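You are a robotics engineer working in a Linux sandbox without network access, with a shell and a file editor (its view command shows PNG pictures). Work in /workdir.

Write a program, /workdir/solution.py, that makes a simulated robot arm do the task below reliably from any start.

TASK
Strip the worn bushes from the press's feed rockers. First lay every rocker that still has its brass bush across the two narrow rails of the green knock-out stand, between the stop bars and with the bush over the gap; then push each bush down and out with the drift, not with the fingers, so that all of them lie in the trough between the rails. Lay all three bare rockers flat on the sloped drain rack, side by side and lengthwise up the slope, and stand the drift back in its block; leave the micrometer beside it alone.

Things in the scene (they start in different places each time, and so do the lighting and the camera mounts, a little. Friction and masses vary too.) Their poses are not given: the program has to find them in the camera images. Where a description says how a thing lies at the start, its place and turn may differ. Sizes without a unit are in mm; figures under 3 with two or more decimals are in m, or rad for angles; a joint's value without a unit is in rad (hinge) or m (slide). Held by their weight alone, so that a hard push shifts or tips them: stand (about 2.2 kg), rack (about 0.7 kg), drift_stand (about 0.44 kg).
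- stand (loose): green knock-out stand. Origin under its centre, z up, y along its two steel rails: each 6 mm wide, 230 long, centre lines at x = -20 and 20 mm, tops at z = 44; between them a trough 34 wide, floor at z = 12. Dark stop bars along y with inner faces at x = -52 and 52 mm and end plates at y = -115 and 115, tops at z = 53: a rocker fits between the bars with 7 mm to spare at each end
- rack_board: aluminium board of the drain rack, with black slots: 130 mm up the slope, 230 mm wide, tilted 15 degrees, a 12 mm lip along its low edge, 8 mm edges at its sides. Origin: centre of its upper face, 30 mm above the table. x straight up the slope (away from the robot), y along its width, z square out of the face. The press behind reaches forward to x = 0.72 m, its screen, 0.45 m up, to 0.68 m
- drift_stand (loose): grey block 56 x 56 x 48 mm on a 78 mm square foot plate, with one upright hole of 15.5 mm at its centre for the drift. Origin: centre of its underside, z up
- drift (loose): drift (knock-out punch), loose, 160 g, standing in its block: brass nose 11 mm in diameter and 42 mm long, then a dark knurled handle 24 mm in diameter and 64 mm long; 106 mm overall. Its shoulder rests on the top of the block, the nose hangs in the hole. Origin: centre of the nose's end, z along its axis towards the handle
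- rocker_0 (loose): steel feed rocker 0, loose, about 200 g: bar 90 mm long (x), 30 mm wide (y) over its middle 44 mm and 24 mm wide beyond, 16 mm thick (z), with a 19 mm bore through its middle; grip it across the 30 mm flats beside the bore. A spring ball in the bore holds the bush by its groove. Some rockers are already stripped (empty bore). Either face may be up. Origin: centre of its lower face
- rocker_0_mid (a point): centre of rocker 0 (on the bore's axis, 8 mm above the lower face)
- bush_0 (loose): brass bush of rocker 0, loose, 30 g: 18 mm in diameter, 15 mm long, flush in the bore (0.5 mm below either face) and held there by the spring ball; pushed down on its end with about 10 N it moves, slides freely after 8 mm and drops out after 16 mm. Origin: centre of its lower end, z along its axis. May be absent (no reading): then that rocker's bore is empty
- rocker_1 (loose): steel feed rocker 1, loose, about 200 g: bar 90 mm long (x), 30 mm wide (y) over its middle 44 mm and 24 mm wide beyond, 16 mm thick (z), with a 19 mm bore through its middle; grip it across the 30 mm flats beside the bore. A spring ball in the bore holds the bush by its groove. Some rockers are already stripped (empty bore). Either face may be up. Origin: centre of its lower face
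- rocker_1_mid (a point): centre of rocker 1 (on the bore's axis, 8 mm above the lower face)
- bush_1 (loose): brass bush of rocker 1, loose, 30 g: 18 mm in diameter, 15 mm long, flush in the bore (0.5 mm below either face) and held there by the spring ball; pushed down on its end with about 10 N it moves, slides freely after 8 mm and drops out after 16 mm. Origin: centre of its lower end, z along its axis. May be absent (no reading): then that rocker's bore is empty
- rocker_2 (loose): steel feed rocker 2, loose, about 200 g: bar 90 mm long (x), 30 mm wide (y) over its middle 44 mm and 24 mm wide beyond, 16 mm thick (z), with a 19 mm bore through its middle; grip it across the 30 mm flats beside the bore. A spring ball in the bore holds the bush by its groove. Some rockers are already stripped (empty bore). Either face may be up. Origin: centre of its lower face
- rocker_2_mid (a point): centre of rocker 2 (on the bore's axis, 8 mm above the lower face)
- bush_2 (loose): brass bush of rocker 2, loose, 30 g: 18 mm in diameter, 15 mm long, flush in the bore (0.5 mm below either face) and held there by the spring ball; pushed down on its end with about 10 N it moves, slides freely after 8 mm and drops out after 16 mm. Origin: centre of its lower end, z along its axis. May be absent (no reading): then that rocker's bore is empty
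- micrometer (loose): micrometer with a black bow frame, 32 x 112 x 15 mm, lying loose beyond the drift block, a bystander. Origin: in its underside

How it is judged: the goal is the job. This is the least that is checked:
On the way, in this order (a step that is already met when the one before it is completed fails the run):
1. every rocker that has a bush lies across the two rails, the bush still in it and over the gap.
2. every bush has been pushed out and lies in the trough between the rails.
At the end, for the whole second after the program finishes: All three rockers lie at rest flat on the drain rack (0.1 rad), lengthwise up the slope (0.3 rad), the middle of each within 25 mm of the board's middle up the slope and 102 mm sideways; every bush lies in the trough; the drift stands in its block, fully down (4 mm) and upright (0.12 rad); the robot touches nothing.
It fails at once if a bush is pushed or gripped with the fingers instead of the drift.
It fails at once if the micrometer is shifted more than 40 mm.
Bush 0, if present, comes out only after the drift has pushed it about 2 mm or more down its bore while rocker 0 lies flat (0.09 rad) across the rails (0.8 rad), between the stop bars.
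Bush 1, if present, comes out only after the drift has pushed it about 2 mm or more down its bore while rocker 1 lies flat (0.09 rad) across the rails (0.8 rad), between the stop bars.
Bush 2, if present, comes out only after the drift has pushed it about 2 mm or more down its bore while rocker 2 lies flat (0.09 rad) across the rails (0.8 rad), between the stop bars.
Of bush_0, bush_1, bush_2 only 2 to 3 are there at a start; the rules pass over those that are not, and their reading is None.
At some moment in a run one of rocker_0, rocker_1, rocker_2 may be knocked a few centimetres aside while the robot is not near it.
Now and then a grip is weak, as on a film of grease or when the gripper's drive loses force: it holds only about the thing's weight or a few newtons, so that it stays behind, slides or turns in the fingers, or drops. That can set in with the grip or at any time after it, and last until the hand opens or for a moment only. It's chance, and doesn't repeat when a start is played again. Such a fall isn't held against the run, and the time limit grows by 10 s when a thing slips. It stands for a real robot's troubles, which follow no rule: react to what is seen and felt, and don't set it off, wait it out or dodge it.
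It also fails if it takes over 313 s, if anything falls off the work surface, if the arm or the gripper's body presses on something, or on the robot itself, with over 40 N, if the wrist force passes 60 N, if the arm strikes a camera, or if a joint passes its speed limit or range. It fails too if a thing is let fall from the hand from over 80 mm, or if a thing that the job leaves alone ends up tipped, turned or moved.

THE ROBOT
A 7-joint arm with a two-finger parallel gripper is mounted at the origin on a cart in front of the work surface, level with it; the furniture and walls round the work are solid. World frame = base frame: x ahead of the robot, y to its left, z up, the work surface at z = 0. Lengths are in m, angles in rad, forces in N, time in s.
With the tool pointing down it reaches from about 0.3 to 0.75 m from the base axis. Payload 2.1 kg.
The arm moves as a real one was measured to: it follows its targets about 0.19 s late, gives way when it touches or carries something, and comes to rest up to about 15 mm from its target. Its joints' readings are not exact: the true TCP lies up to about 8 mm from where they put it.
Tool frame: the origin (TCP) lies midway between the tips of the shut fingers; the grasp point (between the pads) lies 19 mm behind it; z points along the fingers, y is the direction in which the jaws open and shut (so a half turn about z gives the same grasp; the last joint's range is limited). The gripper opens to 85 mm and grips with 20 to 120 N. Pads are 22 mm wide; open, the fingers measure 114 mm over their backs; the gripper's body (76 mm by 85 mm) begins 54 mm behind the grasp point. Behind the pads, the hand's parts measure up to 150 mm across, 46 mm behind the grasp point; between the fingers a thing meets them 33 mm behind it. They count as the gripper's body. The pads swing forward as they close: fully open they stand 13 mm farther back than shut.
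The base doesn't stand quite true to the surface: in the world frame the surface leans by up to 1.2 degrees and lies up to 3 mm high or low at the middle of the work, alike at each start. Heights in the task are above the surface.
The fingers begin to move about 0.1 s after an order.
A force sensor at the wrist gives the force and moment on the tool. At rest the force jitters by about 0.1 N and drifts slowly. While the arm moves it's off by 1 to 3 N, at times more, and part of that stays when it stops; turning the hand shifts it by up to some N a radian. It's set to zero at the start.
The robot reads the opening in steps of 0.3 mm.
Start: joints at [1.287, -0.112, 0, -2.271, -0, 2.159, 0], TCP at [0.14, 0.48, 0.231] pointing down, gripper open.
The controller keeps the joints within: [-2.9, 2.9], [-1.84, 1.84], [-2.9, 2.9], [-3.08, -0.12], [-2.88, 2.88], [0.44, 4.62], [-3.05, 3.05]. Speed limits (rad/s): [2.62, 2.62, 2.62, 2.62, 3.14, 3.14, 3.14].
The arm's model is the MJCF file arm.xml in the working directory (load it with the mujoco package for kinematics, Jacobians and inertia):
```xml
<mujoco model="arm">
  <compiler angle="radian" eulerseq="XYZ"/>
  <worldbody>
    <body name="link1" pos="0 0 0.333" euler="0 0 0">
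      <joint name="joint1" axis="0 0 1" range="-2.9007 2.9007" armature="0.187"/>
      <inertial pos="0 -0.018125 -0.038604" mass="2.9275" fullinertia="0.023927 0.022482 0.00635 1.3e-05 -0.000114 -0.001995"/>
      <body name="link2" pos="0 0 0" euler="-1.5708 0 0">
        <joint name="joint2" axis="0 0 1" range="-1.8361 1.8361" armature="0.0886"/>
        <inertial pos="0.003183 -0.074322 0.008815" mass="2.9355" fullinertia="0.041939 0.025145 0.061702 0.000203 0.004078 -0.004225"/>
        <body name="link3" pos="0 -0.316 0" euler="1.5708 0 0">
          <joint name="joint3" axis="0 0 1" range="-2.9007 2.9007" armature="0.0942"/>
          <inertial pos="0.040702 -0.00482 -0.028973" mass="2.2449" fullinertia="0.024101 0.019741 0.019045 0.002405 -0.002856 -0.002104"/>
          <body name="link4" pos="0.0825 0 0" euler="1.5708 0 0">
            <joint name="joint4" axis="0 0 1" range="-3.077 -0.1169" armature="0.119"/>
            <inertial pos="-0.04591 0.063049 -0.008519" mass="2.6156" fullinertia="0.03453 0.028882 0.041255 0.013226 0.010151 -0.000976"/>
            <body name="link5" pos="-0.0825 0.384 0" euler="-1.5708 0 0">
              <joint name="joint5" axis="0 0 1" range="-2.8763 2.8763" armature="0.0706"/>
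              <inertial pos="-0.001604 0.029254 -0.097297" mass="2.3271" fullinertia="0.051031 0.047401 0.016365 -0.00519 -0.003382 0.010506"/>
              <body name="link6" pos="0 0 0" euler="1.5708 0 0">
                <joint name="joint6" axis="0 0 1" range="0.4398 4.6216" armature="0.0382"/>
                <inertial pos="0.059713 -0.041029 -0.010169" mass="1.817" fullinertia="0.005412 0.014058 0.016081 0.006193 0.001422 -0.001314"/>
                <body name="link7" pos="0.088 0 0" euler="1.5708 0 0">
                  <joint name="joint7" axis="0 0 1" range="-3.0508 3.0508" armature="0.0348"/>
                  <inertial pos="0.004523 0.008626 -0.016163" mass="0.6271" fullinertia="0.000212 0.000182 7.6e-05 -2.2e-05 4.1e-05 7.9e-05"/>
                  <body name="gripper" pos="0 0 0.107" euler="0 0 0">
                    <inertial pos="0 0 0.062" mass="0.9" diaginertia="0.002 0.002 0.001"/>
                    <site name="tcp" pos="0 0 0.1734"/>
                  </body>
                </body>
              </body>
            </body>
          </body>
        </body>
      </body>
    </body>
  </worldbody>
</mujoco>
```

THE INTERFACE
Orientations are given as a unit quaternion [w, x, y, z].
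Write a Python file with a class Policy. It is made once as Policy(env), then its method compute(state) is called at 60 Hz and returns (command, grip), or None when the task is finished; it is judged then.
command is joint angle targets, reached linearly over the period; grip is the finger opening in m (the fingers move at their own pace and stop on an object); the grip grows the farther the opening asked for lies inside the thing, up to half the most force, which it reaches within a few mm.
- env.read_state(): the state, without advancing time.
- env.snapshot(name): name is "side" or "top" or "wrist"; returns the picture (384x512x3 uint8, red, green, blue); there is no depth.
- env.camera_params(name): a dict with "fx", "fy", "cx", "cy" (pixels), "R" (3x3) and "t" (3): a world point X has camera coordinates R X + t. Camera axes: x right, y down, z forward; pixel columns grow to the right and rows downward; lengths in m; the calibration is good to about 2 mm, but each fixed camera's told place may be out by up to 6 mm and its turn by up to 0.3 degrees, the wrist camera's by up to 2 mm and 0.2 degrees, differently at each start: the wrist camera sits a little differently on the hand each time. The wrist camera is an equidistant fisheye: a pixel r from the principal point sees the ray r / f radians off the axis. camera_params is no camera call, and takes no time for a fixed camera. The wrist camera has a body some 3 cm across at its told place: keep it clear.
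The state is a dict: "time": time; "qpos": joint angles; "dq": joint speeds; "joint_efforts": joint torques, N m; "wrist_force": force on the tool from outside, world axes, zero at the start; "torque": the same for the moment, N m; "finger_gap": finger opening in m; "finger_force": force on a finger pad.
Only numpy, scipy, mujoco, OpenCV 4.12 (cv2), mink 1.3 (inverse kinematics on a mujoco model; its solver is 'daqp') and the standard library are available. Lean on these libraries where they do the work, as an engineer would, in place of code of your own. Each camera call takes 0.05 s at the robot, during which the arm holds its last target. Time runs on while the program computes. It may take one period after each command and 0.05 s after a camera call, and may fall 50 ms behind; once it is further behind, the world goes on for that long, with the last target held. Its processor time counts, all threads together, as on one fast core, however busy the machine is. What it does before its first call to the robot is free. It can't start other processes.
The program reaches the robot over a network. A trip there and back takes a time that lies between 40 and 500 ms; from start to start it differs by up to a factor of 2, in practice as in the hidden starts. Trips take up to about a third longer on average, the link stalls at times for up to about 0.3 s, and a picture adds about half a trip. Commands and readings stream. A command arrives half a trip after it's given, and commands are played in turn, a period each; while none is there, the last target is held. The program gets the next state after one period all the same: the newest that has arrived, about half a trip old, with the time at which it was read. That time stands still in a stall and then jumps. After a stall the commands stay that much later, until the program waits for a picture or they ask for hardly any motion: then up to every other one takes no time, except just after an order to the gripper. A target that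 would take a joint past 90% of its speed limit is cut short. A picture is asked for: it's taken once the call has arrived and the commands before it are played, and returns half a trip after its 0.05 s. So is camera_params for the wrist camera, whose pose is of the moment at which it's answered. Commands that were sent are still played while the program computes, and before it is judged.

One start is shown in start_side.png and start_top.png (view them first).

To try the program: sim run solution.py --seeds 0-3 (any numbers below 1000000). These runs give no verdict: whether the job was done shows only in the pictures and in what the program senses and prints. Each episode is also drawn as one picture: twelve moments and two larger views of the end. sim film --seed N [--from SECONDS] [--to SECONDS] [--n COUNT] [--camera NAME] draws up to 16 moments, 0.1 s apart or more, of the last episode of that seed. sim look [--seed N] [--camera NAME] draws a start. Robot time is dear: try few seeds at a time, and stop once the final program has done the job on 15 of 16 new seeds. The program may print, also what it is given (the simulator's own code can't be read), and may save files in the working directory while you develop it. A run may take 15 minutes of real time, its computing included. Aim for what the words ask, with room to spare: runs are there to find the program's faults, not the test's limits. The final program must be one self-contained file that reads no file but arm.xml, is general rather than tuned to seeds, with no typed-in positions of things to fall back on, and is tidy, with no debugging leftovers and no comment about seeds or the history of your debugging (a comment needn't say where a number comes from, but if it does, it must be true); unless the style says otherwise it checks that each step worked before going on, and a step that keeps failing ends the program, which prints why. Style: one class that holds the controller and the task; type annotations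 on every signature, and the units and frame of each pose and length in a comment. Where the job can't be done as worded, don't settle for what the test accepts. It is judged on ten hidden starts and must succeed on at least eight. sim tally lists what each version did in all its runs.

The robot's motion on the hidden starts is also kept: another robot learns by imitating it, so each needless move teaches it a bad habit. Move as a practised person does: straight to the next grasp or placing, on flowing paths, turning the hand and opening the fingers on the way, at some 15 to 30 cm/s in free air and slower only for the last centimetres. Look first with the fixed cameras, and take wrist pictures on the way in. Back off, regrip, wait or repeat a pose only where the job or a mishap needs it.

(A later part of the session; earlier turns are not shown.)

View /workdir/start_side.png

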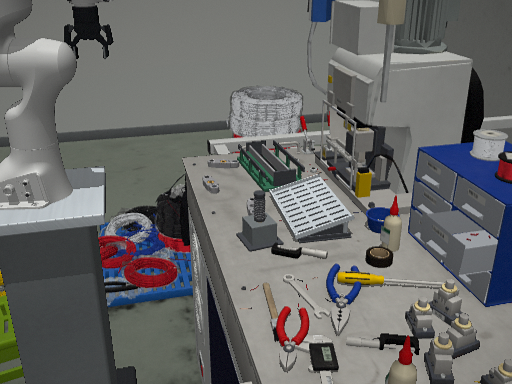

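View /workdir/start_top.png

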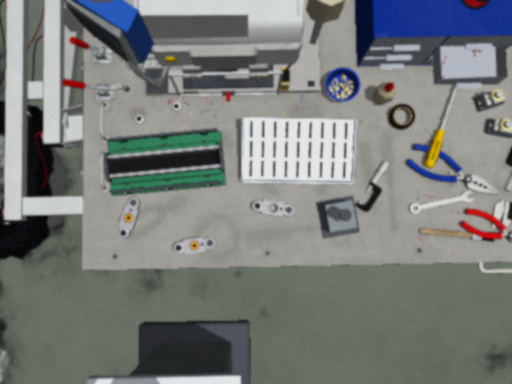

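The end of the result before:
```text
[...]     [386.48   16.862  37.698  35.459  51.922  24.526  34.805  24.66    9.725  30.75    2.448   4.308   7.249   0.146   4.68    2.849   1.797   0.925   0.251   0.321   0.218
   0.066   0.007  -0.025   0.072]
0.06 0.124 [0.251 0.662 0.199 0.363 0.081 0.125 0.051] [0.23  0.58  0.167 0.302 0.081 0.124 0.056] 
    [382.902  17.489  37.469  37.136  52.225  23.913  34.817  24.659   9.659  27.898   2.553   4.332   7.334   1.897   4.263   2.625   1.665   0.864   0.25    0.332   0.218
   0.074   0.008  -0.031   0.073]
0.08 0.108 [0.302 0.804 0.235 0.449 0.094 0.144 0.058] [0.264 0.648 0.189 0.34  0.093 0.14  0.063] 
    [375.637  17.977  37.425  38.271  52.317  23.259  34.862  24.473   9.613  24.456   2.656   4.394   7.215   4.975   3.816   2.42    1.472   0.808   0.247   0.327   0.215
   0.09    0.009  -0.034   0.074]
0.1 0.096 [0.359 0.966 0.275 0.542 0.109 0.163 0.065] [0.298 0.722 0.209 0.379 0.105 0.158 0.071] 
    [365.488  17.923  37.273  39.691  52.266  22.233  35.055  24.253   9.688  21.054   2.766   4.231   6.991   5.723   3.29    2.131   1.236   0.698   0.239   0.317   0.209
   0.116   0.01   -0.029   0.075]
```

```bash
cd /workdir; cat > dev/fr2.py <<'E'
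import pickle,numpy as np,mujoco,sys
from scipy.ndimage import gaussian_filter1d as gf
np.set_printoptions(precision=3,suppress=True,linewidth=170)
m=mujoco.MjModel.from_xml_path('arm.xml'); d=mujoco.MjData(m); R=[]
for tag in sys.argv[1:]:
    L=pickle.load(open(f'data/run{tag}.pkl','rb'))['L']
    T=np.array([x['st']['time'] for x in L]); T,iu=np.unique(T,return_index=True); L=[L[i] for i in iu]
    Q,V,E,F=[np.array([x['st'][k] for x in L]) for k in('qpos','dq','joint_efforts','wrist_force')]
    free=np.array([x['held'] is None and not x['touch'] and x['st']['finger_force']==0 for x in L])&(np.gradient(T)<.03)&(abs(F).max(1)<5)
    tg=np.arange(0,T[-1],1/120); Vg=np.array([np.interp(tg,T,V[:,j]) for j in range(7)]).T; Ag=np.gradient(gf(Vg,2,axis=0),axis=0)*120
    A=np.array([np.interp(T,tg,Ag[:,j]) for j in range(7)]).T; Y=[];G=[]
    for q,v,a,e in zip(Q,V,A,E):
        d.qpos[:]=q;d.qvel[:]=v;d.qacc[:]=a; mujoco.mj_inverse(m,d); Y.append(e-d.qfrc_inverse); G.append(d.qfrc_bias.copy())
    R.append([x[free] for x in (V,np.array(Y),np.array(G),A)])
V,Y,G,A=[np.vstack(x) for x in zip(*R)]
for j in range(7):
    k=abs(V[:,j])>.012; s=np.sign(V[:,j]); X=np.c_[s,s*abs(G[:,j])*(j in(1,3)),V[:,j],np.ones(len(V)),G[:,j]*(j in (1,3))][k]; y=Y[k,j]; w=np.ones(len(y))
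    for _ in range(8): c=np.linalg.lstsq(X*w[:,None],y*w,rcond=None)[0]; w=1/np.sqrt(1+((X@c-y)/.1)**2)
    print(j,c,np.median(abs(X@c-y)).round(3),k.sum(),np.percentile(G[k,j],[5,95]))
    for lo,hi in((.012,.03),(.03,.08),(.08,.2),(.2,2)):
        kk=(abs(V[k,j])>lo)&(abs(V[k,j])<hi)
        if kk.sum()>5: print('    ',lo,np.median(((y-X@c)*s[k])[kk]).round(3),end='')
    print()
E
python dev/fr2.py 2178 1419 1199 1068 1715
```

```text
0 [ 0.77   0.    -0.217 -0.055  0.   ] 0.064 2631 [-0.44   0.428]
     0.012 0.008     0.03 -0.009     0.08 0.001     0.2 -0.002
1 [ 0.721  0.009  0.211 -0.578  0.016] 0.088 4259 [-48.241 -20.658]
     0.012 -0.016     0.03 -0.005     0.08 -0.005     0.2 -0.002
2 [ 0.661  0.    -2.313 -0.174  0.   ] 0.072 53 [-0.337  0.533]
     0.012 0.008
3 [ 0.491  0.009 -0.051  0.255  0.03 ] 0.061 3457 [16.821 22.688]
     0.012 -0.013     0.03 0.009     0.08 0.01     0.2 -0.001
4 [ 0.896  0.    -0.089  0.061  0.   ] 0.024 948 [0.198 0.657]
     0.012 0.007     0.03 -0.005     0.08 -0.003     0.2 0.001
5 [ 0.73  -0.    -0.072  0.119  0.   ] 0.035 4176 [2.347 2.881]
     0.012 -0.013     0.03 -0.012     0.08 -0.005     0.2 0.005
6 [ 0.33   0.    -0.044 -0.006  0.   ] 0.02 3012 [-0.014  0.001]
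     0.012 -0.002     0.03 0.002     0.08 -0.003     0.2 0.003
```

```bash
cd /workdir; cat > dev/plant.py <<'E'
"""offline arm model for tuning the servo"""
import sys; sys.path.insert(0,'/workdir')
import importlib,numpy as np,mujoco
from collections import deque
import solution as S
np.set_printoptions(precision=2,suppress=True,linewidth=170)
class Plant:
    def __init__(s,seed,lag,fs):
        s.m=mujoco.MjModel.from_xml_path('arm.xml'); s.m.opt.timestep=1/480; s.m.opt.integrator=3; s.m.opt.noslip_iterations=3; s.m.dof_solimp[:,:2]=.99,.999; s.m.dof_solref[:,0]=.005
        s.d=mujoco.MjData(s.m); s.d.qpos[:]=[1.287,-.11,0,-2.271,0,2.159,0]; s.q=deque([s.d.qpos.copy()]*lag); s.seen=deque(maxlen=3); s.t=0; s.fs=fs; s.lag=lag; s.rng=np.random.default_rng(seed); s.last=s.q[0]; s.stall=0
        for _ in range(5): s.step(s.last)
    def step(s,c):
        s.q.append(c)
        if s.stall==0 and s.rng.random()<1/250: s.stall=int(s.rng.integers(4,15))
        if s.stall: s.stall-=1; tgt=s.last
        else:
            tgt=s.q.popleft()
            if len(s.q)>s.lag and abs(s.q[0]-tgt).max()<1e-3: tgt=s.q.popleft()
        m,d=s.m,s.d
        for i in range(8):
            mujoco.mj_step1(m,d); J=np.zeros((6,7)); mujoco.mj_jacBody(m,d,J[:3],J[3:],8); G=d.qfrc_bias
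            m.dof_frictionloss[:]=s.fs*np.array([.77,.72+.009*abs(G[1]),.66,.49+.009*abs(G[3]),.9,.73,.33])
            b=np.array([-.3,-.88+.016*G[1],-.3,.19+.03*G[3],.055,.13,-.075]); c=s.last+(tgt-s.last)*(i+1)/8
            d.qfrc_applied[:]=G-b+(S.JOINT_SPRING+J.T@S.FLANGE_SPRING@J)@(c-d.qpos)-(S.JOINT_DAMPER+J.T@S.FLANGE_DAMPER@J)@d.qvel
            mujoco.mj_step2(m,d)
        s.last=tgt; s.t+=1/60; s.seen.append(dict(time=s.t,qpos=d.qpos.copy(),dq=d.qvel.copy(),wrist_force=np.zeros(3),finger_gap=.04,finger_force=0.))
    def read_state(s): return s.seen[0]
    def flush(s):
        while len(s.q)>s.lag or s.stall:
            s.step(s.q[-1]); s.q.pop()
        for _ in range(s.lag-2): s.step(s.q[-1])
def trial(seed,lag=8,fs=1.):
    e=Plant(seed,lag,fs); P=S.Policy(e); P.state=e.read_state(); rng=np.random.default_rng(seed); out=[]
    q=P.state['qpos'].copy(); P.arm.update(q); P.sent.extend([q]*P.sent.maxlen); P.path.extend([np.r_[P.hand()[:3,3],P.angles(P.hand())]]*S.BLEND); P.trip=(lag-3)/60
    def err(): return (P.hand()[:3,3]-P.path[-1][:3])*1e3
    def job():
        for i in range(10):
            g=P.pose((rng.uniform(.42,.5) if i%2 else .6,rng.uniform(-.45,.08),.05),rng.uniform(-1.5,1.5) if i%4==1 else 0)
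            for _ in P.move(P.shifted(P.waypoint(),(0,0,.05)),S.FAST) if i else (): yield
            yield from P.move(P.shifted(g,(0,0,.05)),S.FAST); yield from P.rest()
            e.flush(); P.state=e.read_state(); P.sent.extend([P.sent[-1]]*int((.05+P.trip)/S.DT)); a=err()
            g=P.shifted(g,(*rng.normal(0,.005,2),0)); yield from P.move(P.shifted(g,(0,0,.025)),S.NEAR); yield from P.move(g,S.SLOW); b=err(); b[2]=0
            yield from P.rest(S.BLEND+12); out.append(np.r_[a,b,err()])
    P.steps=job()
    import io,contextlib
    with contextlib.redirect_stdout(io.StringIO()):
        while (r:=P.compute(e.read_state())): e.step(r[0])
    return np.array(out)
def report(**k):
    o=np.vstack([trial(s,**k) for s in range(3)]); print(k,'rms',np.sqrt((o**2).mean(0)),'max',abs(o).max(0))
if __name__=='__main__':
    report(); report(fs=1.15); report(fs=.85); report(lag=14)
E
export OMP_NUM_THREADS=1; python dev/plant.py; python - <<'E'
s=open('solution.py').read()
def rep(a,b):
    global s
    assert s.count(a)==1,a
    s=s.replace(a,b)
rep("[0.66, 0.95, 0.5, 0.58, 0.82, 0.7, 0.31]","[0.74, 1.02, 0.6, 0.65, 0.85, 0.7, 0.31]")
rep("[-0.25, -1.3, 0.0, 0.75, 0.05, 0.1, -0.07]","[-0.3, -1.45, -0.3, 0.8, 0.05, 0.13, -0.07]")
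rep('''        error = errors[np.argmin(np.linalg.norm(errors, axis=1))]
''','''        nearest = np.argmin(np.linalg.norm(errors, axis=1))
        error, still = errors[nearest], abs(joints - planned[nearest]) < 0.001
''')
rep("(speed * DT + nudge) / 0.0004","(speed * DT + still * nudge) / 0.0004")
open('solution.py','w').write(s)
E
python dev/plant.py
```

```text
{} rms [1.28 1.49 0.99 1.45 1.42 0.   0.61 0.67 1.73] max [2.65 4.   2.07 4.92 3.49 0.   1.47 1.94 8.09]
{'fs': 1.15} rms [1.66 1.92 0.96 1.9  1.92 0.   0.79 0.85 2.4 ] max [4.29 5.29 1.98 5.05 5.09 0.   1.58 2.29 9.3 ]
{'fs': 0.85} rms [1.67 2.24 0.95 2.04 1.68 0.   1.   0.63 1.8 ] max [3.83 5.37 2.23 5.42 5.01 0.   3.11 1.55 7.45]
{'lag': 14} rms [2.06 2.05 1.45 2.66 2.58 0.   1.05 0.69 2.73] max [5.81 5.94 3.91 6.64 5.39 0.   3.47 1.94 9.76]
{} rms [1.58 1.99 1.09 1.76 1.55 0.   1.15 0.61 1.77] max [3.68 5.3  2.42 5.34 4.17 0.   4.12 1.36 7.88]
{'fs': 1.15} rms [1.42 1.78 1.01 1.52 1.75 0.   0.64 0.71 2.16] max [2.78 4.42 2.17 4.05 4.8  0.   1.43 1.45 8.68]
{'fs': 0.85} rms [2.47 2.68 1.02 2.53 1.65 0.   1.52 0.91 2.38] max [5.21 6.65 2.75 6.66 4.51 0.   5.52 3.49 8.7 ]
{'lag': 14} rms [2.24 2.08 1.39 2.62 2.31 0.   1.33 0.71 2.73] max [5.49 4.91 3.91 6.32 4.6  0.   4.3  2.46 9.3 ]
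```

```bash
cd /workdir; export OMP_NUM_THREADS=1; sed -i 's/(0 if self.touching else 1.8)/(0 if self.touching else GAIN)/; s/^TRIES = 3/TRIES = 3\nGAIN = 1.8/' solution.py; sed -i 's#s.rng.random()<1/250#s.rng.random()<STALL#; s#^class Plant#STALL=1/250\nclass Plant#' dev/plant.py; cat > dev/t2.py <<'E'
import plant as p
for st in (0,1/250):
  for g in (0,1,1.8):
    p.STALL=st; p.S.GAIN=g; print(st,g,end=' '); p.report()
E
python dev/t2.py
```

```text
0 0 {} rms [0.94 0.94 0.63 0.53 0.59 0.   0.13 0.28 0.25] max [1.54 1.52 1.14 1.35 0.94 0.   0.29 0.76 0.39]
0 1 {} rms [1.18 1.04 0.91 0.98 0.81 0.   0.89 0.65 0.4 ] max [2.98 3.77 1.89 3.61 1.62 0.   3.41 1.62 1.16]
0 1.8 {} rms [1.45 1.47 1.13 1.35 0.89 0.   1.12 0.51 0.75] max [3.78 4.2  2.54 4.21 1.99 0.   3.75 1.36 2.57]
0.004 0 {} rms [0.98 1.75 0.65 0.96 1.27 0.   0.31 0.56 1.75] max [1.96 4.86 1.12 2.97 5.02 0.   0.91 1.27 9.1 ]
0.004 1 {} rms [1.24 1.65 0.83 1.31 1.22 0.   0.68 0.64 1.74] max [2.67 4.59 1.87 4.47 4.22 0.   1.14 1.4  8.81]
0.004 1.8 {} rms [1.58 1.99 1.09 1.76 1.55 0.   1.15 0.61 1.77] max [3.68 5.3  2.42 5.34 4.17 0.   4.12 1.36 7.88]
```

```bash
cd /workdir; export OMP_NUM_THREADS=1; python - <<'E'
s=open('solution.py').read()
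a=s.index("        # The readings are late"); b=s.index("        self.sliding = np.clip(")
s=s[:a]+'''        # The readings are late by an uncertain time. So errors are only integrated while the arm
        # creeps, against the nearest of the joint angles that were planned about that long ago.
        planned = np.array(self.sent)[::-1][int((0.08 + 0.7 * self.trip) / DT):
                                            int((0.3 + 1.5 * self.trip) / DT)]
        planned = planned[np.argmin(np.linalg.norm(planned - self.state["qpos"], axis=1))]
        error, ahead = planned - self.state["qpos"], abs(joints - planned)
        nudge = np.zeros(7)
        if ahead.max() > AH:
            self.trim = 0.98 * self.trim
        elif not self.touching:
            nudge = GAIN * DT * np.clip(error - np.clip(error, -0.0005, 0.0005), -0.008, 0.008)
            self.trim = np.clip(self.trim + spring @ nudge, -1.5, 1.5)
        still = ahead < 0.001
'''+s[b:]
s=s.replace("GAIN = 1.8","GAIN = 1.8\nAH = 0.03")
open('solution.py','w').write(s)
E
cat > dev/t2.py <<'E'
import plant as p,sys
p.S.GAIN,p.S.AH=map(float,sys.argv[1:3])
for st,k in ((0,{}),(1/250,{}),(1/250,dict(fs=1.15)),(1/250,dict(fs=.85)),(1/250,dict(lag=16))):
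    p.STALL=st; print(sys.argv[1:],st,end=' '); p.report(**k)
E
for a in "0 .03" "1.8 .02" "1.8 .05" "1 .05"; do python dev/t2.py $a > "/tmp/o_$a" & done; wait; cat /tmp/o_*
```

```text
['0', '.03'] 0 {} rms [0.94 0.94 0.63 0.53 0.59 0.   0.13 0.28 0.25] max [1.54 1.52 1.14 1.35 0.94 0.   0.29 0.76 0.39]
['0', '.03'] 0.004 {} rms [0.98 1.75 0.65 0.96 1.27 0.   0.31 0.56 1.75] max [1.96 4.86 1.12 2.97 5.02 0.   0.91 1.27 9.1 ]
['0', '.03'] 0.004 {'fs': 1.15} rms [0.92 1.69 0.5  1.29 1.46 0.   0.65 0.83 1.97] max [2.12 5.42 1.12 3.05 4.6  0.   1.35 1.85 9.78]
['0', '.03'] 0.004 {'fs': 0.85} rms [1.15 1.88 0.85 0.9  1.23 0.   0.52 0.72 1.76] max [2.55 4.56 1.4  3.22 5.68 0.   1.45 1.95 8.43]
['0', '.03'] 0.004 {'lag': 16} rms [1.01 1.12 0.72 2.84 3.12 0.   0.18 0.29 1.85] max [1.73 2.2  1.84 7.68 6.39 0.   0.43 0.7  8.76]
['1', '.05'] 0 {} rms [0.95 0.96 0.67 0.4  0.52 0.   0.25 0.38 0.14] max [1.57 1.58 1.14 0.95 1.13 0.   0.69 0.99 0.25]
['1', '.05'] 0.004 {} rms [0.93 1.61 0.68 0.75 1.01 0.   0.25 0.36 1.75] max [1.62 4.69 1.12 2.16 4.52 0.   0.61 0.96 9.13]
['1', '.05'] 0.004 {'fs': 1.15} rms [0.93 1.66 0.56 1.21 1.22 0.   0.43 0.54 2.02] max [2.42 5.66 0.94 3.06 4.5  0.   1.13 1.2  9.71]
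['1', '.05'] 0.004 {'fs': 0.85} rms [1.16 1.87 0.85 0.93 0.89 0.   0.51 0.57 1.89] max [1.89 5.06 1.4  3.11 4.12 0.   1.5  1.46 8.76]
['1', '.05'] 0.004 {'lag': 16} rms [1.   1.11 0.75 2.78 2.97 0.   0.21 0.38 1.83] max [1.58 2.25 1.83 7.8  6.43 0.   0.59 0.77 8.59]
['1.8', '.02'] 0 {} rms [0.94 0.95 0.65 0.4  0.52 0.   0.25 0.35 0.2 ] max [1.56 1.53 1.14 0.95 1.21 0.   0.53 0.91 0.51]
['1.8', '.02'] 0.004 {} rms [0.92 1.52 0.66 0.78 1.05 0.   0.29 0.42 1.76] max [1.56 3.98 1.12 2.18 4.75 0.   0.73 1.04 9.1 ]
['1.8', '.02'] 0.004 {'fs': 1.15} rms [0.89 1.59 0.56 1.23 1.23 0.   0.51 0.58 2.04] max [2.31 4.98 0.92 3.16 4.14 0.   1.32 1.21 9.72]
['1.8', '.02'] 0.004 {'fs': 0.85} rms [1.17 1.63 0.87 1.04 1.1  0.   0.59 0.58 1.8 ] max [2.09 4.94 1.4  3.6  3.83 0.   1.33 1.7  8.59]
['1.8', '.02'] 0.004 {'lag': 16} rms [1.   1.11 0.75 2.77 2.93 0.   0.25 0.43 1.78] max [1.56 2.26 1.82 7.81 6.41 0.   0.65 0.83 8.46]
['1.8', '.05'] 0 {} rms [0.94 0.94 0.71 0.42 0.54 0.   0.42 0.44 0.27] max [1.58 1.52 1.19 0.88 1.19 0.   1.01 1.21 0.46]
['1.8', '.05'] 0.004 {} rms [0.99 1.73 0.72 0.97 1.23 0.   0.43 0.47 1.79] max [1.83 5.99 1.19 3.61 4.73 0.   1.05 1.25 9.15]
['1.8', '.05'] 0.004 {'fs': 1.15} rms [0.92 1.47 0.64 1.23 1.25 0.   0.39 0.56 2.05] max [2.59 4.37 1.08 3.17 4.1  0.   1.09 1.35 9.64]
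['1.8', '.05'] 0.004 {'fs': 0.85} rms [1.28 1.76 0.83 1.02 1.33 0.   0.54 0.55 1.95] max [2.6  4.82 1.39 3.63 5.04 0.   0.99 1.22 8.77]
['1.8', '.05'] 0.004 {'lag': 16} rms [1.   1.11 0.77 2.77 2.95 0.   0.3  0.48 1.79] max [1.56 2.36 1.8  7.81 6.42 0.   0.83 1.06 8.46]
```

```bash
cd /workdir; cp solution.py dev/v1.py; cat > solution.py <<'E'
"""Strip the bushes from the feed rockers and lay the bare rockers on the drain rack.

Lengths are in m, angles in rad, forces in N and times in s, unless a comment says mm.
A pose is a 4x4 matrix, in the world (robot base) frame unless a comment says otherwise.
Frames, all with z up when the thing lies or stands normally:
  hand    origin at the TCP, z back along the fingers, y across the jaws, camera towards -x
  rocker  origin at its centre, x along the bar towards the grey end disc
  drift   origin in the middle of the handle, z away from the nose
  stand, rack (its board) and block as in the task description
Things are found by their edges. An edge point is a row: position (m, in the thing's frame),
tangent, cue and weight. Seen from the camera, the cue is stronger on the left of the tangent.
"""
from __future__ import annotations

import itertools
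from collections import Counter, deque
from collections.abc import Callable, Generator, Iterable, Sequence
from types import SimpleNamespace
from typing import Any

import cv2
import mink
import mujoco
import numpy as np
from scipy.spatial.transform import Rotation

Array = np.ndarray
Vector = Sequence[float] | np.ndarray
View = SimpleNamespace              # a picture with its camera
Thing = SimpleNamespace             # a rocker, the drift or a fixture
Grasp = SimpleNamespace             # hand pose, the thing's width there and the finger opening
Shape = Callable[[Array], Array]    # camera position in a thing's frame -> the edges it sees
Steps = Generator[None, None, Any]  # yields once per control period

MM = 1e-3
DT = 1 / 60
GREY, GREEN, BRASS, EITHER = range(4)  # edge cues; EITHER is a grey edge of unknown sign
HAND_TO_TOOL = np.diag([1.0, -1.0, -1.0, 1.0])

# The arm behaves as springs and dampers in the joints and at the flange, with dry friction.
JOINT_SPRING = np.diag([40.0, 30, 50, 25, 35, 25, 10])               # N m/rad
JOINT_DAMPER = np.diag([4.0, 6, 5, 5, 3, 2, 1])                      # N m s/rad
FLANGE_SPRING = np.diag([400.0, 400, 400, 15, 15, 15])               # N/m, N m/rad
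FLANGE_DAMPER = np.diag([37.0, 37, 37, 2, 2, 2])                     # N s/m, N m s/rad
FRICTION = np.array([0.74, 1.02, 0.6, 0.65, 0.85, 0.7, 0.31])        # N m
TORQUE_BIAS = np.array([-0.3, -1.45, -0.3, 0.8, 0.05, 0.13, -0.07])  # N m

FAST, NEAR, SLOW, TOUCH = 0.28, 0.16, 0.07, 0.025  # m/s: free air, beside things, run-in, contact
TURN_RATES = np.array([1.6, 0.9, 0.9])             # rad/s: yaw, pitch, roll of the hand
BLEND = 22                                         # periods over which a path's corners are rounded

WORK_CENTRE, WORK_REACH = (0.53, -0.17), (0.2, 0.4)  # world x, y: the area searched from above
CLEAR_HEIGHT = 0.08           # above the table: clears the stand, the rack and rockers on them
RAIL_TOP = 0.044              # stand frame z
BLOCK_TOP = 0.048             # block frame z
RACK_HEIGHT = 0.030           # board's centre above the table
RACK_SLOPE = np.radians(15)
RACK_PITCH = 0.0245           # rack frame y, between the columns of slots
ROCKER_HALF = 0.008           # rocker frame z of its upper face
NOSE_END, SHOULDER = -0.074, -0.032  # drift frame z
SPACING = 0.065               # stand or rack frame y, between rockers side by side
TRIES = 7                     # of any one step, before the program gives up


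class Policy:
    """The arm's controller, its vision and the job."""

    def __init__(self, env: Any) -> None:
        cv2.setNumThreads(1)
        self.env = env
        self.model = mujoco.MjModel.from_xml_path("arm.xml")
        self.model.opt.gravity[:] = 0  # the arm carries its own weight
        self.data = mujoco.MjData(self.model)
        self.arm = mink.Configuration(self.model)
        self.reach_task = mink.FrameTask("tcp", "site", position_cost=1.0, orientation_cost=0.5)
        self.elbow_task = mink.PostureTask(self.model, cost=[0, 0, 0.02, 0, 0, 0, 0])
        self.elbow_task.set_target(np.zeros(7))
        self.limits = [mink.ConfigurationLimit(self.model, min_distance_from_limits=0.06)]
        window = np.hanning(BLEND + 2)[1:-1]
        self.window = window / window.sum()

        self.state: dict[str, Any] = {}
        self.path: deque[Array] = deque(maxlen=BLEND)  # hand waypoints: world xyz, yaw, pitch, roll
        self.planned: deque[Array] = deque(maxlen=90)  # joint angles, newest last
        self.speed = np.zeros(7)    # planned joint speeds, rad/s
        self.sliding = np.zeros(7)  # direction in which each joint last moved, -1 to 1
        self.trim = np.zeros(7)     # integral correction, N m
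        self.load = 0.0             # downward force on the hand that is to be allowed for
        self.bracing = 0.0          # the same, ramped
        self.touching = False       # contact is expected, so errors are not integrated
        self.opening = 0.085        # ordered finger opening
        self.trip = 0.1             # network round trip
        self.home = np.eye(4)       # hand pose at the start, out of the top camera's way

        self.lens: dict[str, Any] = {}
        self.mount = np.eye(4)      # pose of the hand in the wrist camera's frame
        self.first_view = View()    # from above, at the start
        self.build_edges()
        self.build_solids()

        # `seen`: the wrist camera has confirmed the pose. `lost`: the pose is of no use any more.
        self.stand = Thing(name="stand", pose=np.eye(4), shape=self.stand_shape, seen=False)
        self.rack = Thing(name="rack", pose=np.eye(4), shape=self.rack_shape, seen=False)
        self.block = Thing(name="block", pose=np.eye(4), shape=self.block_shape, seen=False)
        self.drift = Thing(name="drift", pose=np.eye(4), shape=self.drift_shape, seen=True, lost=False,
                           weight=1.6, grasps=self.drift_grasps(),
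                           hull=np.vstack([self.ring((0, 0, z), radius, 8, GREY)[:, :3]
                                           for z, radius in ((-74, 5.5), (-32, 12), (32, 12))]))
        grasps, hull = self.rocker_grasps(), self.lattice((-45, -15, -8), (45, 15, 8))
        self.rockers = [Thing(name=f"rocker {number}", pose=np.eye(4), shape=self.rocker_shape, seen=True,
                              lost=False, weight=2.1, grasps=grasps, hull=hull, bush=False)
                        for number in (1, 2, 3)]
        self.spare_places: list[Array] = []  # poses on the table at which the rockers lay at first
        self.stand_at_first = np.zeros(3)    # world position by the top camera

        self.held: Thing | None = None
        self.grasp = Grasp()        # with which it was taken
        self.in_hand = np.eye(4)    # its pose in the hand frame
        self.weak = False           # the grip has lost its force since it was made
        self.misses = 0             # of the block's hole, in a row
        self.steps = self.job()

    def compute(self, state: dict[str, Any]) -> tuple[Array, float] | None:
        """Advance the job by one period."""
        self.state = state
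        try:
            next(self.steps)
        except StopIteration as end:
            print(end.value)
            return None
        return self.servo(), self.opening

    # ---------------------------------------------------------------- geometry

    @staticmethod
    def pose(position: Vector = (0, 0, 0), yaw: float = 0.0, pitch: float = 0.0, roll: float = 0.0) -> Array:
        """Pose from a position and turns about z, then y, then x."""
        pose = np.eye(4)
        pose[:3, :3] = Rotation.from_euler("ZYX", [yaw, pitch, roll]).as_matrix()
        pose[:3, 3] = position
        return pose

    @staticmethod
    def coordinates(pose: Array) -> Array:
        """Position, yaw, pitch and roll of a pose."""
        return np.r_[pose[:3, 3], Rotation.from_matrix(pose[:3, :3]).as_euler("ZYX")]

    @staticmethod
    def apply(pose: Array, points: Vector) -> Array:
        """Points given in the pose's own frame, in its parent frame."""
        return np.asarray(points) @ pose[:3, :3].T + pose[:3, 3]

    @staticmethod
    def shifted(pose: Array, offset: Vector) -> Array:
        """The pose moved by an offset given in its parent frame."""
        pose = pose.copy()
        pose[:3, 3] += offset
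        return pose

    @staticmethod
    def raised(pose: Array, height: float) -> Array:
        """The pose moved along its own z."""
        pose = pose.copy()
        pose[:3, 3] += height * pose[:3, 2]
        return pose

    @staticmethod
    def tilt(pose: Array) -> float:
        """Angle between the pose's z and its parent's."""
        return float(np.arccos(np.clip(pose[2, 2], -1, 1)))

    @staticmethod
    def lattice(low: Vector, high: Vector) -> Array:
        """3 x 3 x 3 points (m) that fill a box given by two corners in mm."""
        return np.array(list(itertools.product(*np.linspace(low, high, 3).T))) * MM

    @staticmethod
    def flips(pose: Array) -> list[Array]:
        """A rocker's pose and its half turns, which all lie alike."""
        return [pose * signs for signs in ((1, 1, 1, 1), (-1, -1, 1, 1), (1, -1, -1, 1), (-1, 1, -1, 1))]

    def lying(self, pose: Array, frame: Array) -> Array:
        """A rocker's pose in a frame, flipped to have z up and x forward."""
        return max(self.flips(np.linalg.inv(frame) @ pose), key=lambda flip: 9 * flip[2, 2] + flip[0, 0])

    def hand(self) -> Array:
        """Pose of the hand by the newest joint readings."""
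        self.data.qpos[:] = self.state["qpos"]
        mujoco.mj_kinematics(self.model, self.data)
        tool = np.eye(4)
        tool[:3, :3], tool[:3, 3] = self.data.site_xmat[0].reshape(3, 3), self.data.site_xpos[0]
        return tool @ HAND_TO_TOOL

    def waypoint(self) -> Array:
        """Pose of the hand at the end of the path so far."""
        return self.pose(self.path[-1][:3], *self.path[-1][3:])

    # ---------------------------------------------------------------- arm control

    def follow(self, arm: mink.Configuration, waypoint: Array) -> None:
        """Bring an arm model to a nearby waypoint."""
        tool = self.pose(waypoint[:3], *waypoint[3:]) @ HAND_TO_TOOL
        self.reach_task.set_target(mink.SE3.from_matrix(tool))
        for _ in range(2):
            arm.integrate_inplace(mink.solve_ik(arm, [self.reach_task, self.elbow_task], DT, "daqp",
                                                damping=1e-5, limits=self.limits), DT)

    def servo(self) -> Array:
        """Joint targets that make the soft, sticky arm follow the rounded path."""
        self.follow(self.arm, self.window @ np.array(self.path))
        joints = self.arm.q
        speed = (joints - self.planned[-1]) / DT
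        data = self.data
        data.qpos[:], data.qvel[:], data.qacc[:] = joints, speed, np.clip((speed - self.speed) / DT, -6, 6)
        self.speed = speed
        self.planned.append(joints)
        mujoco.mj_inverse(self.model, data)
        flange, tip = np.zeros((6, 7)), np.zeros((3, 7))
        mujoco.mj_jacBody(self.model, data, flange[:3], flange[3:], self.model.body("gripper").id)
        mujoco.mj_jacSite(self.model, data, tip, None, 0)
        spring = JOINT_SPRING + flange.T @ FLANGE_SPRING @ flange
        damper = JOINT_DAMPER + flange.T @ FLANGE_DAMPER @ flange

        # The readings are late by an uncertain time. So errors are only integrated while the arm
        # creeps, against the nearest of the joint angles that were planned about that long ago.
        soonest, latest = int((0.08 + 0.7 * self.trip) / DT), int((0.3 + 1.5 * self.trip) / DT)
        earlier = np.array(self.planned)[-latest:-soonest]
        due = earlier[np.argmin(np.linalg.norm(earlier - self.state["qpos"], axis=1))]
        error, ahead = due - self.state["qpos"], abs(joints - due)
        nudge = np.zeros(7)
        if ahead.max() > 0.03:
            self.trim = 0.98 * self.trim
        elif not self.touching:
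            nudge = 1.5 * DT * np.clip(error - np.clip(error, -0.0005, 0.0005), -0.008, 0.008)
            self.trim = np.clip(self.trim + spring @ nudge, -1.5, 1.5)
        creep = speed * DT + nudge * (ahead < 0.001)
        self.sliding = np.clip(self.sliding + np.clip(creep / 0.0004, -0.4, 0.4), -1, 1)
        self.bracing += np.clip(self.load - self.bracing, -0.5, 0.5)

        torque = (data.qfrc_inverse + damper @ speed + FRICTION * self.sliding + TORQUE_BIAS
                  + self.trim + tip[2] * self.bracing)
        return joints + np.linalg.solve(spring, torque)

    def move(self, goal: Array, speed: float, until: Callable[[], bool] = bool) -> Steps:
        """Extend the path straight to a hand pose; False if `until` cut it short."""
        start = self.path[-1]
        change = self.coordinates(goal) - start
        turn_rates = TURN_RATES * min(1.0, speed / NEAR)
        duration = max(np.linalg.norm(change[:3]) / speed, np.linalg.norm(change[3:] / turn_rates))
        for share in np.linspace(0, 1, int(np.ceil(duration / DT)) + 1)[1:]:
            if until():
                return False
            self.path.append(start + share * change)
            yield
        return True

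    def rest(self, periods: int = BLEND, until: Callable[[], bool] = bool) -> Steps:
        """Let the path run out at its last waypoint; False if `until` cut that short."""
        for _ in range(periods):
            if until():
                return False
            self.path.append(self.path[-1])
            yield
        return True

    def halt(self) -> None:
        """Stop the path at once and ease back to where the hand really is."""
        self.path.extend([self.window @ np.array(self.path)] * BLEND)
        self.path.append(np.r_[self.hand()[:3, 3], self.path[-1][3:]])

    def travel(self, goal: Array, until: Callable[[], bool] = bool) -> Steps:
        """Go up, over all that is in between and to rest at a hand pose; False if `until` cut it short."""
        start, legs = self.waypoint(), [goal]
        height = self.stand.pose[2, 3] + CLEAR_HEIGHT
        for thing in (*self.rockers, self.drift):
            if thing is not self.held:
                hull = self.apply(thing.pose, thing.hull)
                track = np.linspace(start[:2, 3], goal[:2, 3], 20)
                if np.linalg.norm(track[:, None] - hull[:, :2], axis=2).min() < 0.07:
                    height = max(height, hull[:, 2].max() + 0.02)
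        if self.held is not None:
            height -= min((self.apply(self.in_hand, self.held.hull) @ end[2, :3]).min() for end in (start, goal))
        if goal[2, 3] < height:
            legs.insert(0, self.shifted(goal, (0, 0, height - goal[2, 3])))
        if start[2, 3] < height:
            legs.insert(0, self.shifted(start, (0, 0, height - start[2, 3])))
        for leg in legs:
            if not (yield from self.move(leg, FAST, until)):
                return False
        return (yield from self.rest(BLEND, until))

    def resistance(self, goal: Array, limit: float) -> Callable[[], bool]:
        """A test of whether the force on the hand along a pose's z has grown by `limit` from now."""
        calm = self.state["wrist_force"].copy()
        return lambda: (self.state["wrist_force"] - calm) @ goal[:3, 2] > limit

    def height_above(self, goal: Array) -> float:
        """How far the hand is above a hand pose, along that pose's z."""
        return float((self.hand()[:3, 3] - goal[:3, 3]) @ goal[:3, 2])

    def lower(self, goal: Array, run_in: float) -> Steps:
        """Bring the empty hand down to a pose, slowly for the last `run_in`; False if it is blocked."""
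        blocked = self.resistance(goal, 7)
        if ((yield from self.move(self.raised(goal, run_in), NEAR, blocked))
                and (yield from self.move(goal, SLOW, blocked)) and (yield from self.rest(BLEND - 6, blocked))):
            return True
        self.halt()
        return self.height_above(goal) < 0.005

    def touch_down(self, goal: Array, run_in: float) -> Steps:
        """Go down through a hand pose until contact is felt; returns the hand's height above the pose."""
        landed = self.resistance(goal, 3.5)
        for height, speed in ((run_in, NEAR), (0.005, SLOW), (-0.010, TOUCH)):
            if not (yield from self.move(self.raised(goal, height), speed, landed)):
                break
        else:
            yield from self.rest(2 * BLEND, landed)
        self.halt()
        return self.height_above(goal)

    def grip(self, thing: Thing, grasp: Grasp) -> Steps:
        """Shut the fingers, gently; True if they hold the thing firmly."""
        self.touching = True
        for opening in np.arange(grasp.width + 0.004, grasp.width - 0.003, -0.0007):
            self.opening = opening
            yield from self.rest(1)
        self.opening = grasp.width - 0.008
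        timed_out = yield from self.rest(int((0.6 + self.trip) / DT), lambda: self.state["finger_force"] > 35)
        self.touching = False
        if timed_out or not -0.004 < self.state["finger_gap"] - grasp.width < 0.001:
            return False
        self.held, self.grasp, self.load, self.weak = thing, grasp, thing.weight, False
        self.in_hand = np.linalg.inv(self.hand()) @ thing.pose
        if thing is self.drift:  # the pads centre it and square its axis
            x, _, z = self.in_hand[:3, 3]
            self.in_hand = self.pose((x, 0, z), pitch=np.arctan2(self.in_hand[0, 2], self.in_hand[2, 2]))
        grasp.in_hand = self.in_hand
        return True

    def release(self, opening: float) -> Steps:
        """Open the fingers, note where the held thing stays, and draw them off it."""
        if self.held is not None:
            self.held.pose = self.hand() @ self.in_hand
        self.held, self.opening, self.load, self.touching = None, opening, 0.0, True
        yield from self.rest(10)
        self.touching = False
        if self.tilt(self.waypoint()) > 0.35:
            yield from self.move(self.raised(self.waypoint(), 0.03), NEAR)

    def weakens(self) -> bool:
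        """True once, when the fingers' force on the held thing first falls away."""
        if self.weak or self.state["finger_force"] > 20:
            return False
        self.weak = True
        return True

    # ---------------------------------------------------------------- edge models

    @staticmethod
    def line(start: Vector, end: Vector, count: int, cue: int, weight: float = 1.0) -> Array:
        """Edge points along a straight edge; its ends in mm, in the thing's frame."""
        span = np.subtract(end, start)
        edges = np.empty((count, 8))
        edges[:, :3] = (start + np.outer((np.arange(count) + 0.5) / count, span)) * MM
        edges[:, 3:] = *span / np.linalg.norm(span), cue, weight
        return edges

    @staticmethod
    def ring(centre: Vector, radius: float, count: int, cue: int, weight: float = 1.0) -> Array:
        """Edge points round a disc about z, in mm; a negative radius means a weaker cue inside."""
        turn = np.arange(count) * 2 * np.pi / count
        outward = np.c_[np.cos(turn), np.sin(turn), np.zeros(count)]
        tangent = np.sign(radius) * outward[:, [1, 0, 2]] * (-1, 1, 0)
        return np.c_[(abs(radius) * outward + centre) * MM, tangent, np.tile((cue, weight), (count, 1))]

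    def square(self, half: float, z: float, count: int, cue: int, weight: float = 1.0) -> Array:
        """Edge points anticlockwise round a square about z, in mm."""
        corners = [(half, half, z), (-half, half, z), (-half, -half, z), (half, -half, z)]
        return np.vstack([self.line(corners[i - 1], corners[i], count, cue, weight) for i in range(4)])

    @staticmethod
    def turned(edges: Array, pose: Array) -> Array:
        """Edge points turned by a pose's rotation."""
        return np.hstack([edges[:, :3] @ pose[:3, :3].T, edges[:, 3:6] @ pose[:3, :3].T, edges[:, 6:]])

    @staticmethod
    def on_right(edges: Array, eye: Array) -> Array:
        """For each edge point, whether the camera is to its right, seen from the thing's +z."""
        towards = eye - edges[:, :3]
        return towards[:, 0] * edges[:, 4] > towards[:, 1] * edges[:, 3]

    @staticmethod
    def seen_at(points: Array, eye: Array, z: float) -> Array:
        """The x and y at which the sight lines to points cross the height z."""
        return (eye + (points - eye) * ((eye[2] - z) / (eye[2] - points[..., 2:])))[..., :2]

    def build_edges(self) -> None:
        """The things' edges as they appear in pictures; mm, each in its own frame."""
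        line, ring = self.line, self.ring
        self.rocker_face = np.vstack([ring((-33, 0, 8.5), -5.7, 16, GREY), ring((33, 0, 8.5), -6.7, 16, GREY),
                                      ring((16.7, 0, 8.3), -2.8, 6, GREY, 0.5),
                                      ring((0, 0, 8), 9.5, 16, EITHER, 0.25)])
        tip = ring((33, 0, 8), 12, 10, EITHER, 0.15)
        side = np.vstack([line((-20, -15, 8), (20, -15, 8), 6, EITHER, 0.15), tip[tip[:, 0] > 34 * MM],
                          line((-33, -12, 8), (-24, -12, 8), 1, EITHER, 0.15),
                          line((24, -12, 8), (33, -12, 8), 1, EITHER, 0.15)])
        self.rocker_rim = np.vstack([side, self.turned(side, self.pose(yaw=np.pi))])
        self.rocker_tips = np.vstack([line((x, 0, -7), (x, 0, 7), 4, EITHER, 0.15) for x in (-45, 45)])

        # The drift as seen by a camera on its +x side: from either end, the head's or the nose's.
        nose, head = ring((0, 0, -74), 5.5, 20, BRASS), ring((0, 0, 32), -11.7, 24, GREY)
        shoulder, knurl = ring((0, 0, -32), -12, 36, BRASS), ring((0, 0, 20), -12, 20, GREY, 0.5)
        flanks = [line((0, 5.5, -72), (0, 5.5, -34), 8, BRASS), line((0, -5.5, -34), (0, -5.5, -72), 8, BRASS),
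                  line((0, 12, 20), (0, 12, -31), 8, GREY, 0.6), line((0, -12, -31), (0, -12, 20), 8, GREY, 0.6),
                  line((0, 12, 31), (0, 12, 20), 2, GREY), line((0, -12, 20), (0, -12, 31), 2, GREY),
                  knurl[knurl[:, 0] > 6 * MM]]
        self.drift_from_head = np.vstack([*flanks, nose[nose[:, 0] > MM], head[head[:, 0] < -MM],
                                          shoulder[shoulder[:, 0] > 11.3 * MM]])
        self.drift_from_nose = np.vstack([*flanks, self.turned(np.vstack([nose[nose[:, 0] > MM], head[head[:, 0] < -MM]]),
                                                               np.diag([-1, 1, 1]))])

        slot = np.vstack([line((-16.6, 2.2, 0), (16.6, 2.2, 0), 2, GREY),
                          line((16.6, 2.2, 0), (16.6, -2.2, 0), 1, GREY)])
        slot = np.vstack([slot, self.turned(slot, self.pose(yaw=np.pi))])
        self.rack_edges = np.vstack([slot + np.r_[41 * MM * row, RACK_PITCH * column, np.zeros(6)]
                                     for row in range(-1, 2) for column in range(-4, 5)])

        # The stand as seen from the robot's side, where both cameras are.
        left_half = np.vstack([
            line((-17, 0, 44), (-17, 110, 44), 10, GREY), line((17, 110, 12), (17, 0, 12), 10, GREY),
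            line((23, 105, 44), (23, 0, 44), 10, GREEN), line((-23, 0, 22.4), (-23, 110, 22.4), 10, GREEN),
            line((-52.3, 95, 53), (-52.3, 0, 53), 8, GREEN), line((-57.2, 110, 0), (-57.2, 0, 0), 8, GREEN, 0.5),
            line((-36, 119.7, 11), (-53, 119.7, 11), 5, GREEN), line((53, 119.7, 11), (44, 119.7, 11), 3, GREEN),
            line((23, 115, 44), (17, 115, 44), 2, GREY, 2), line((-17, 115, 44), (-23, 115, 44), 2, GREY, 2),
            line((17, 115, 42), (17, 115, 14), 4, GREY)])
        self.stand_edges = np.vstack([left_half, left_half * (1, -1, 1, -1, 1, -1, 1, 1)])

        self.plate_edges = self.square(38.7, 7, 10, GREY)
        self.block_edges = self.square(28, 48, 8, EITHER, 0.6)
        self.head_edges = ring((0, 0, 112), -11.7, 28, GREY)

    def rocker_shape(self, eye: Array) -> Array:
        """A rocker's outline, and the discs and bore of the face that is turned to the camera."""
        over = np.diag([1, -1, -1]) if eye[2] < 0 else np.eye(3)
        eye = over @ eye
        far_rim = self.rocker_rim[self.on_right(self.rocker_rim, eye)] * (1, 1, -1, 1, 1, 1, 1, 1)
        facing = eye[2] > 0.35 * np.linalg.norm(eye)
        return self.turned(np.vstack([self.rocker_face if facing else self.rocker_tips, self.rocker_rim, far_rim]), over)

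    def drift_shape(self, eye: Array) -> Array:
        """The outline of the drift, without what the handle hides of the nose."""
        edges = self.turned(self.drift_from_head if eye[2] > SHOULDER else self.drift_from_nose,
                            self.pose(yaw=np.arctan2(eye[1], eye[0])))
        behind = (edges[:, 2] < SHOULDER - MM) & (eye[2] > SHOULDER)
        return edges[~behind | (np.linalg.norm(self.seen_at(edges[:, :3], eye, SHOULDER), axis=1) > 0.013)]

    def stand_shape(self, eye: Array) -> Array:
        """The stand's rails, near stop bar and green base."""
        return self.stand_edges

    def rack_shape(self, eye: Array) -> Array:
        """The rack's slots."""
        return self.rack_edges

    def plate_shape(self, eye: Array) -> Array:
        """The outline of the block's dark foot plate, where the block does not hide it."""
        plate = self.plate_edges.copy()
        plate[self.on_right(plate, eye), 2] = 0
        plate[:, 3:6] *= -1
        return plate[abs(self.seen_at(plate[:, :3], eye, BLOCK_TOP)).max(axis=1) > 0.029]

    def head_shape(self, eye: Array) -> Array:
        """The far rim of the head of the drift when it stands in the block; block frame."""
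        return self.head_edges[self.on_right(self.head_edges, eye)]

    def block_shape(self, eye: Array) -> Array:
        """The block, with the drift if that is thought to be in it."""
        head = [self.head_shape(eye)] if self.held is not self.drift else []
        return np.vstack([self.plate_shape(eye), self.block_edges, *head])

    # ---------------------------------------------------------------- vision

    def look(self, camera: str) -> View:
        """Take a picture, with the arm at rest."""
        image = self.env.snapshot(camera)
        self.state = self.env.read_state()
        self.planned.extend([self.planned[-1]] * int((0.05 + self.trip) / DT))
        return self.develop(image, camera)

    def develop(self, image: Array, camera: str) -> View:
        """A picture's grey, green and brass cues and its camera; the hand is masked out of a wrist picture."""
        red, green, blue = cv2.split(image.astype(np.float32))
        cues = cv2.merge([(red + green + blue) / 3, 2 * (green - red) / (green + red + 30),
                          2 * (red - blue) / (red + blue + 30)])
        lens = self.lens[camera]
        view = View(cues=cues, clear=np.ones(image.shape[:2], np.uint8), fisheye=camera == "wrist",
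                    focal=np.array([lens["fx"], lens["fy"]]), centre=np.array([lens["cx"], lens["cy"]]),
                    hand=self.hand(), to_camera=np.eye(4))
        view.to_camera[:3, :3], view.to_camera[:3, 3] = lens["R"], lens["t"]
        if view.fisheye:
            view.to_camera = self.mount @ np.linalg.inv(view.hand)
            half = self.state["finger_gap"] / 2 / MM
            boxes = [((-2, -60, 62), (60, 60, 70))]  # mm, hand frame: the palm, then the fingers' links
            for side in (-1, 1):
                boxes += [((-12, side * (half - 1), 1), (12, side * (half + 9), 45)),
                          ((-14, side * (half + 3), 22), (14, side * (half + 18), 50)),
                          ((-19, side * (half + 8), 40), (19, side * (half + 45), 90))]
            for box in boxes:
                self.cover(view, view.hand, self.lattice(*box))
        return view

    def project(self, view: View, points: Array) -> Array:
        """Pixels at which world points appear."""
        rays = self.apply(view.to_camera, points)
        if view.fisheye:
            off_axis = np.hypot(rays[..., 0], rays[..., 1]) + 1e-9
            scale = np.arctan2(off_axis, rays[..., 2]) / off_axis
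        else:
            scale = 1 / rays[..., 2]
        return rays[..., :2] * scale[..., None] * view.focal + view.centre

    @staticmethod
    def eye(view: View, pose: Array) -> Array:
        """The camera's position in a pose's frame."""
        return np.linalg.inv(view.to_camera @ pose)[:3, 3]

    @staticmethod
    def sample(image: Array, pixels: Array) -> Array:
        """The image's values at a 2-D array of pixels; zero outside it."""
        return cv2.remap(image, pixels.astype(np.float32), None, cv2.INTER_LINEAR)

    def cover(self, view: View, pose: Array, points: Array) -> None:
        """Mask out the hull of points given in a pose's frame."""
        pixels = self.project(view, self.apply(pose, points)).round().astype(np.int32)
        cv2.fillConvexPoly(view.clear, cv2.convexHull(pixels), 0)

    def yaws(self, start: float, stop: float, step: float) -> list[Array]:
        """Turns about z from `start` to `stop`."""
        return [self.pose(yaw=yaw) for yaw in np.arange(start, stop + step / 2, step)]

    def search(self, view: View, shape: Shape, plane: Array, reach: float | Vector, attitudes: Sequence[Array],
               count: int = 1) -> list[tuple[Array, float]]:
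        """The best matches of a shape, with scores up to 1, when it is slid over a pose's xy plane.

        `attitudes` are the poses to try, in that plane's frame; `reach` is how far they are slid.
        """
        eye = self.eye(view, plane)
        step = max(MM, np.linalg.norm(eye) / view.focal[0])
        templates, level = [], None
        for attitude in attitudes:
            edges = shape((eye - attitude[:3, 3]) @ attitude[:3, :3])
            ends = self.apply(attitude, np.stack([edges[:, :3], edges[:, :3] + MM * edges[:, 3:6]]))
            level = np.median(ends[..., 2]) if level is None else level
            flat = self.seen_at(ends, eye, level)
            along = flat[1] - flat[0]
            sector = np.round(np.arctan2(along[:, 0], -along[:, 1]) / (np.pi / 8)) % 16
            templates.append((np.column_stack([flat[0] / step, sector, edges[:, 6]]).round().astype(int),
                              edges[:, 7] / edges[:, 7].sum()))

        pad = np.max([abs(points[:, :2]).max(axis=0) for points, _ in templates], axis=0)
        half = np.ceil(np.broadcast_to(reach, 2) / step).astype(int)
        x, y = np.meshgrid(*[np.arange(-n, n + 1) * step for n in half + pad])
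        pixels = self.project(view, self.apply(plane, np.dstack([x, y, np.full_like(x, level)])))
        clear = cv2.erode(self.sample(view.clear, pixels), None)
        gradients = []
        for cue, image in enumerate(cv2.split(cv2.GaussianBlur(self.sample(view.cues, pixels), (0, 0), 0.7))):
            size, direction = cv2.cartToPolar(cv2.Sobel(image, -1, 1, 0, scale=1 / 8),
                                              cv2.Sobel(image, -1, 0, 1, scale=1 / 8))
            if cue == GREY:
                size /= image + 25
            gradients.append((clear * size / (size + 0.03), direction))

        width, height = 2 * half + 1
        scores = np.zeros((len(templates), height, width), np.float32)
        agreement: dict[tuple[int, int], Array] = {}
        for score, (points, weights) in zip(scores, templates):
            for (u, v, sector, cue), weight in zip((points + (*pad, 0, 0)).tolist(), weights.tolist()):
                if (sector, cue) not in agreement:
                    strength, direction = gradients[cue % EITHER]
                    cos = np.cos(direction - np.float32(sector * np.pi / 8))
                    agreement[sector, cue] = strength * (2 * cos * cos - 1 if cue == EITHER else cos * cos * cos)
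                cv2.scaleAdd(agreement[sector, cue][v:v + height, u:u + width], weight, score, score)
        best, found = scores.max(axis=0), []
        for _ in range(count):
            _, peak, _, (u, v) = cv2.minMaxLoc(best)
            offset = (*((u, v) - half) * step, 0)
            found.append((plane @ self.shifted(attitudes[scores[:, v, u].argmax()], offset), peak))
            cv2.circle(best, (u, v), int(0.012 / step), -1, -1)
        return found

    def measure(self, view: View, shape: Shape, pose: Array, span: int) -> Array:
        """Look for a shape's edges within `span` pixels of where a pose puts them.

        One row per edge point: the pixels it moves per move of the pose along and about its own
        axes (6), the pixels it should move, its weight if found, if in sight, and in any case.
        """
        edges = shape(self.eye(view, pose))
        index, cue = np.arange(len(edges)), edges[:, 6].astype(int)
        points = self.apply(pose, edges[:, :3])
        pixels = self.project(view, points)
        slide = (self.project(view, points[:, None] + 1e-4 * pose[:3, :3].T) - pixels[:, None]) / 1e-4
        along = np.einsum("nk,nkj->nj", edges[:, 3:6], slide)
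        along /= np.linalg.norm(along, axis=1, keepdims=True) + 1e-9
        left = along[:, ::-1] * (1, -1)

        offsets = np.arange(-span - 1, span + 1.1, 0.5)
        across = pixels[:, None] + offsets[:, None] * left[:, None]
        profile = np.mean([self.sample(view.cues, across + side * along[:, None])[index, :, cue % EITHER]
                           for side in (-0.7, 0.7)], axis=0)
        profile /= np.where(cue % EITHER == GREY, profile.mean(axis=1) + 25, 1)[:, None]
        slope = profile[:, 2:] - profile[:, :-2]
        slope[cue == EITHER] = abs(slope[cue == EITHER])
        before, peak, after, offsets = slope[:, :-2], slope[:, 1:-1], slope[:, 2:], offsets[2:-2]
        merit = ((peak >= before) & (peak > after) & (peak > 0.015)) * peak / (abs(peak) + 0.05)
        best = index, (merit * np.exp(-(offsets / span) ** 2)).argmax(axis=1)
        before, peak, after, found = before[best], peak[best], after[best], merit[best] > 0
        shift = offsets[best[1]] + found * 0.25 * (before - after) / np.minimum(before - 2 * peak + after, -1e-6)

        in_sight = edges[:, 7] * self.sample(view.clear, pixels[:, None])[:, 0]
        gradient = np.einsum("nkj,nj->nk", slide, left)
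        return np.column_stack([gradient, np.cross(edges[:, :3], gradient), shift,
                                in_sight * found * peak / (abs(peak) + 0.03), in_sight, edges[:, 7]])

    def fit(self, views: Sequence[View], shape: Shape, pose: Array, spread: Vector,
            spans: Sequence[int] = (5, 3, 2, 2)) -> tuple[Array, float]:
        """Refine a pose on the pictures' edges; also returns the share of them that match.

        `spread` is the expected error of the pose along and about its own axes.
        """
        moved = np.zeros(6)
        for span in spans:
            rows = np.vstack([self.measure(view, shape, pose, span) for view in views])
            jacobian, (shift, weight, in_sight, full) = rows[:, :6] * spread, rows[:, 6:].T
            robust = weight
            for _ in range(4):
                change = np.linalg.solve(jacobian.T * robust @ jacobian + np.eye(6), jacobian.T * robust @ shift - moved)
                residual = jacobian @ change - shift
                robust = weight / (1 + (residual / (0.3 * span)) ** 2) ** 2
            moved += change
            step = np.eye(4)
            step[:3, 3] = (change * spread)[:3]
            step[:3, :3] = Rotation.from_rotvec((change * spread)[3:]).as_matrix()
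            pose = pose @ step
        return pose, float(weight @ np.exp(-residual ** 2) / max(in_sight.sum(), 0.5 * full.sum()))

    def fit_thing(self, views: Sequence[View], thing: Thing, rough: Array, spread: Vector) -> tuple[Array, float]:
        """Fit the drift, or a rocker whichever end is which."""
        starts = [rough] if thing is self.drift else self.flips(rough)[:2]
        return max((self.fit(views, thing.shape, start, spread) for start in starts), key=lambda hit: hit[1])

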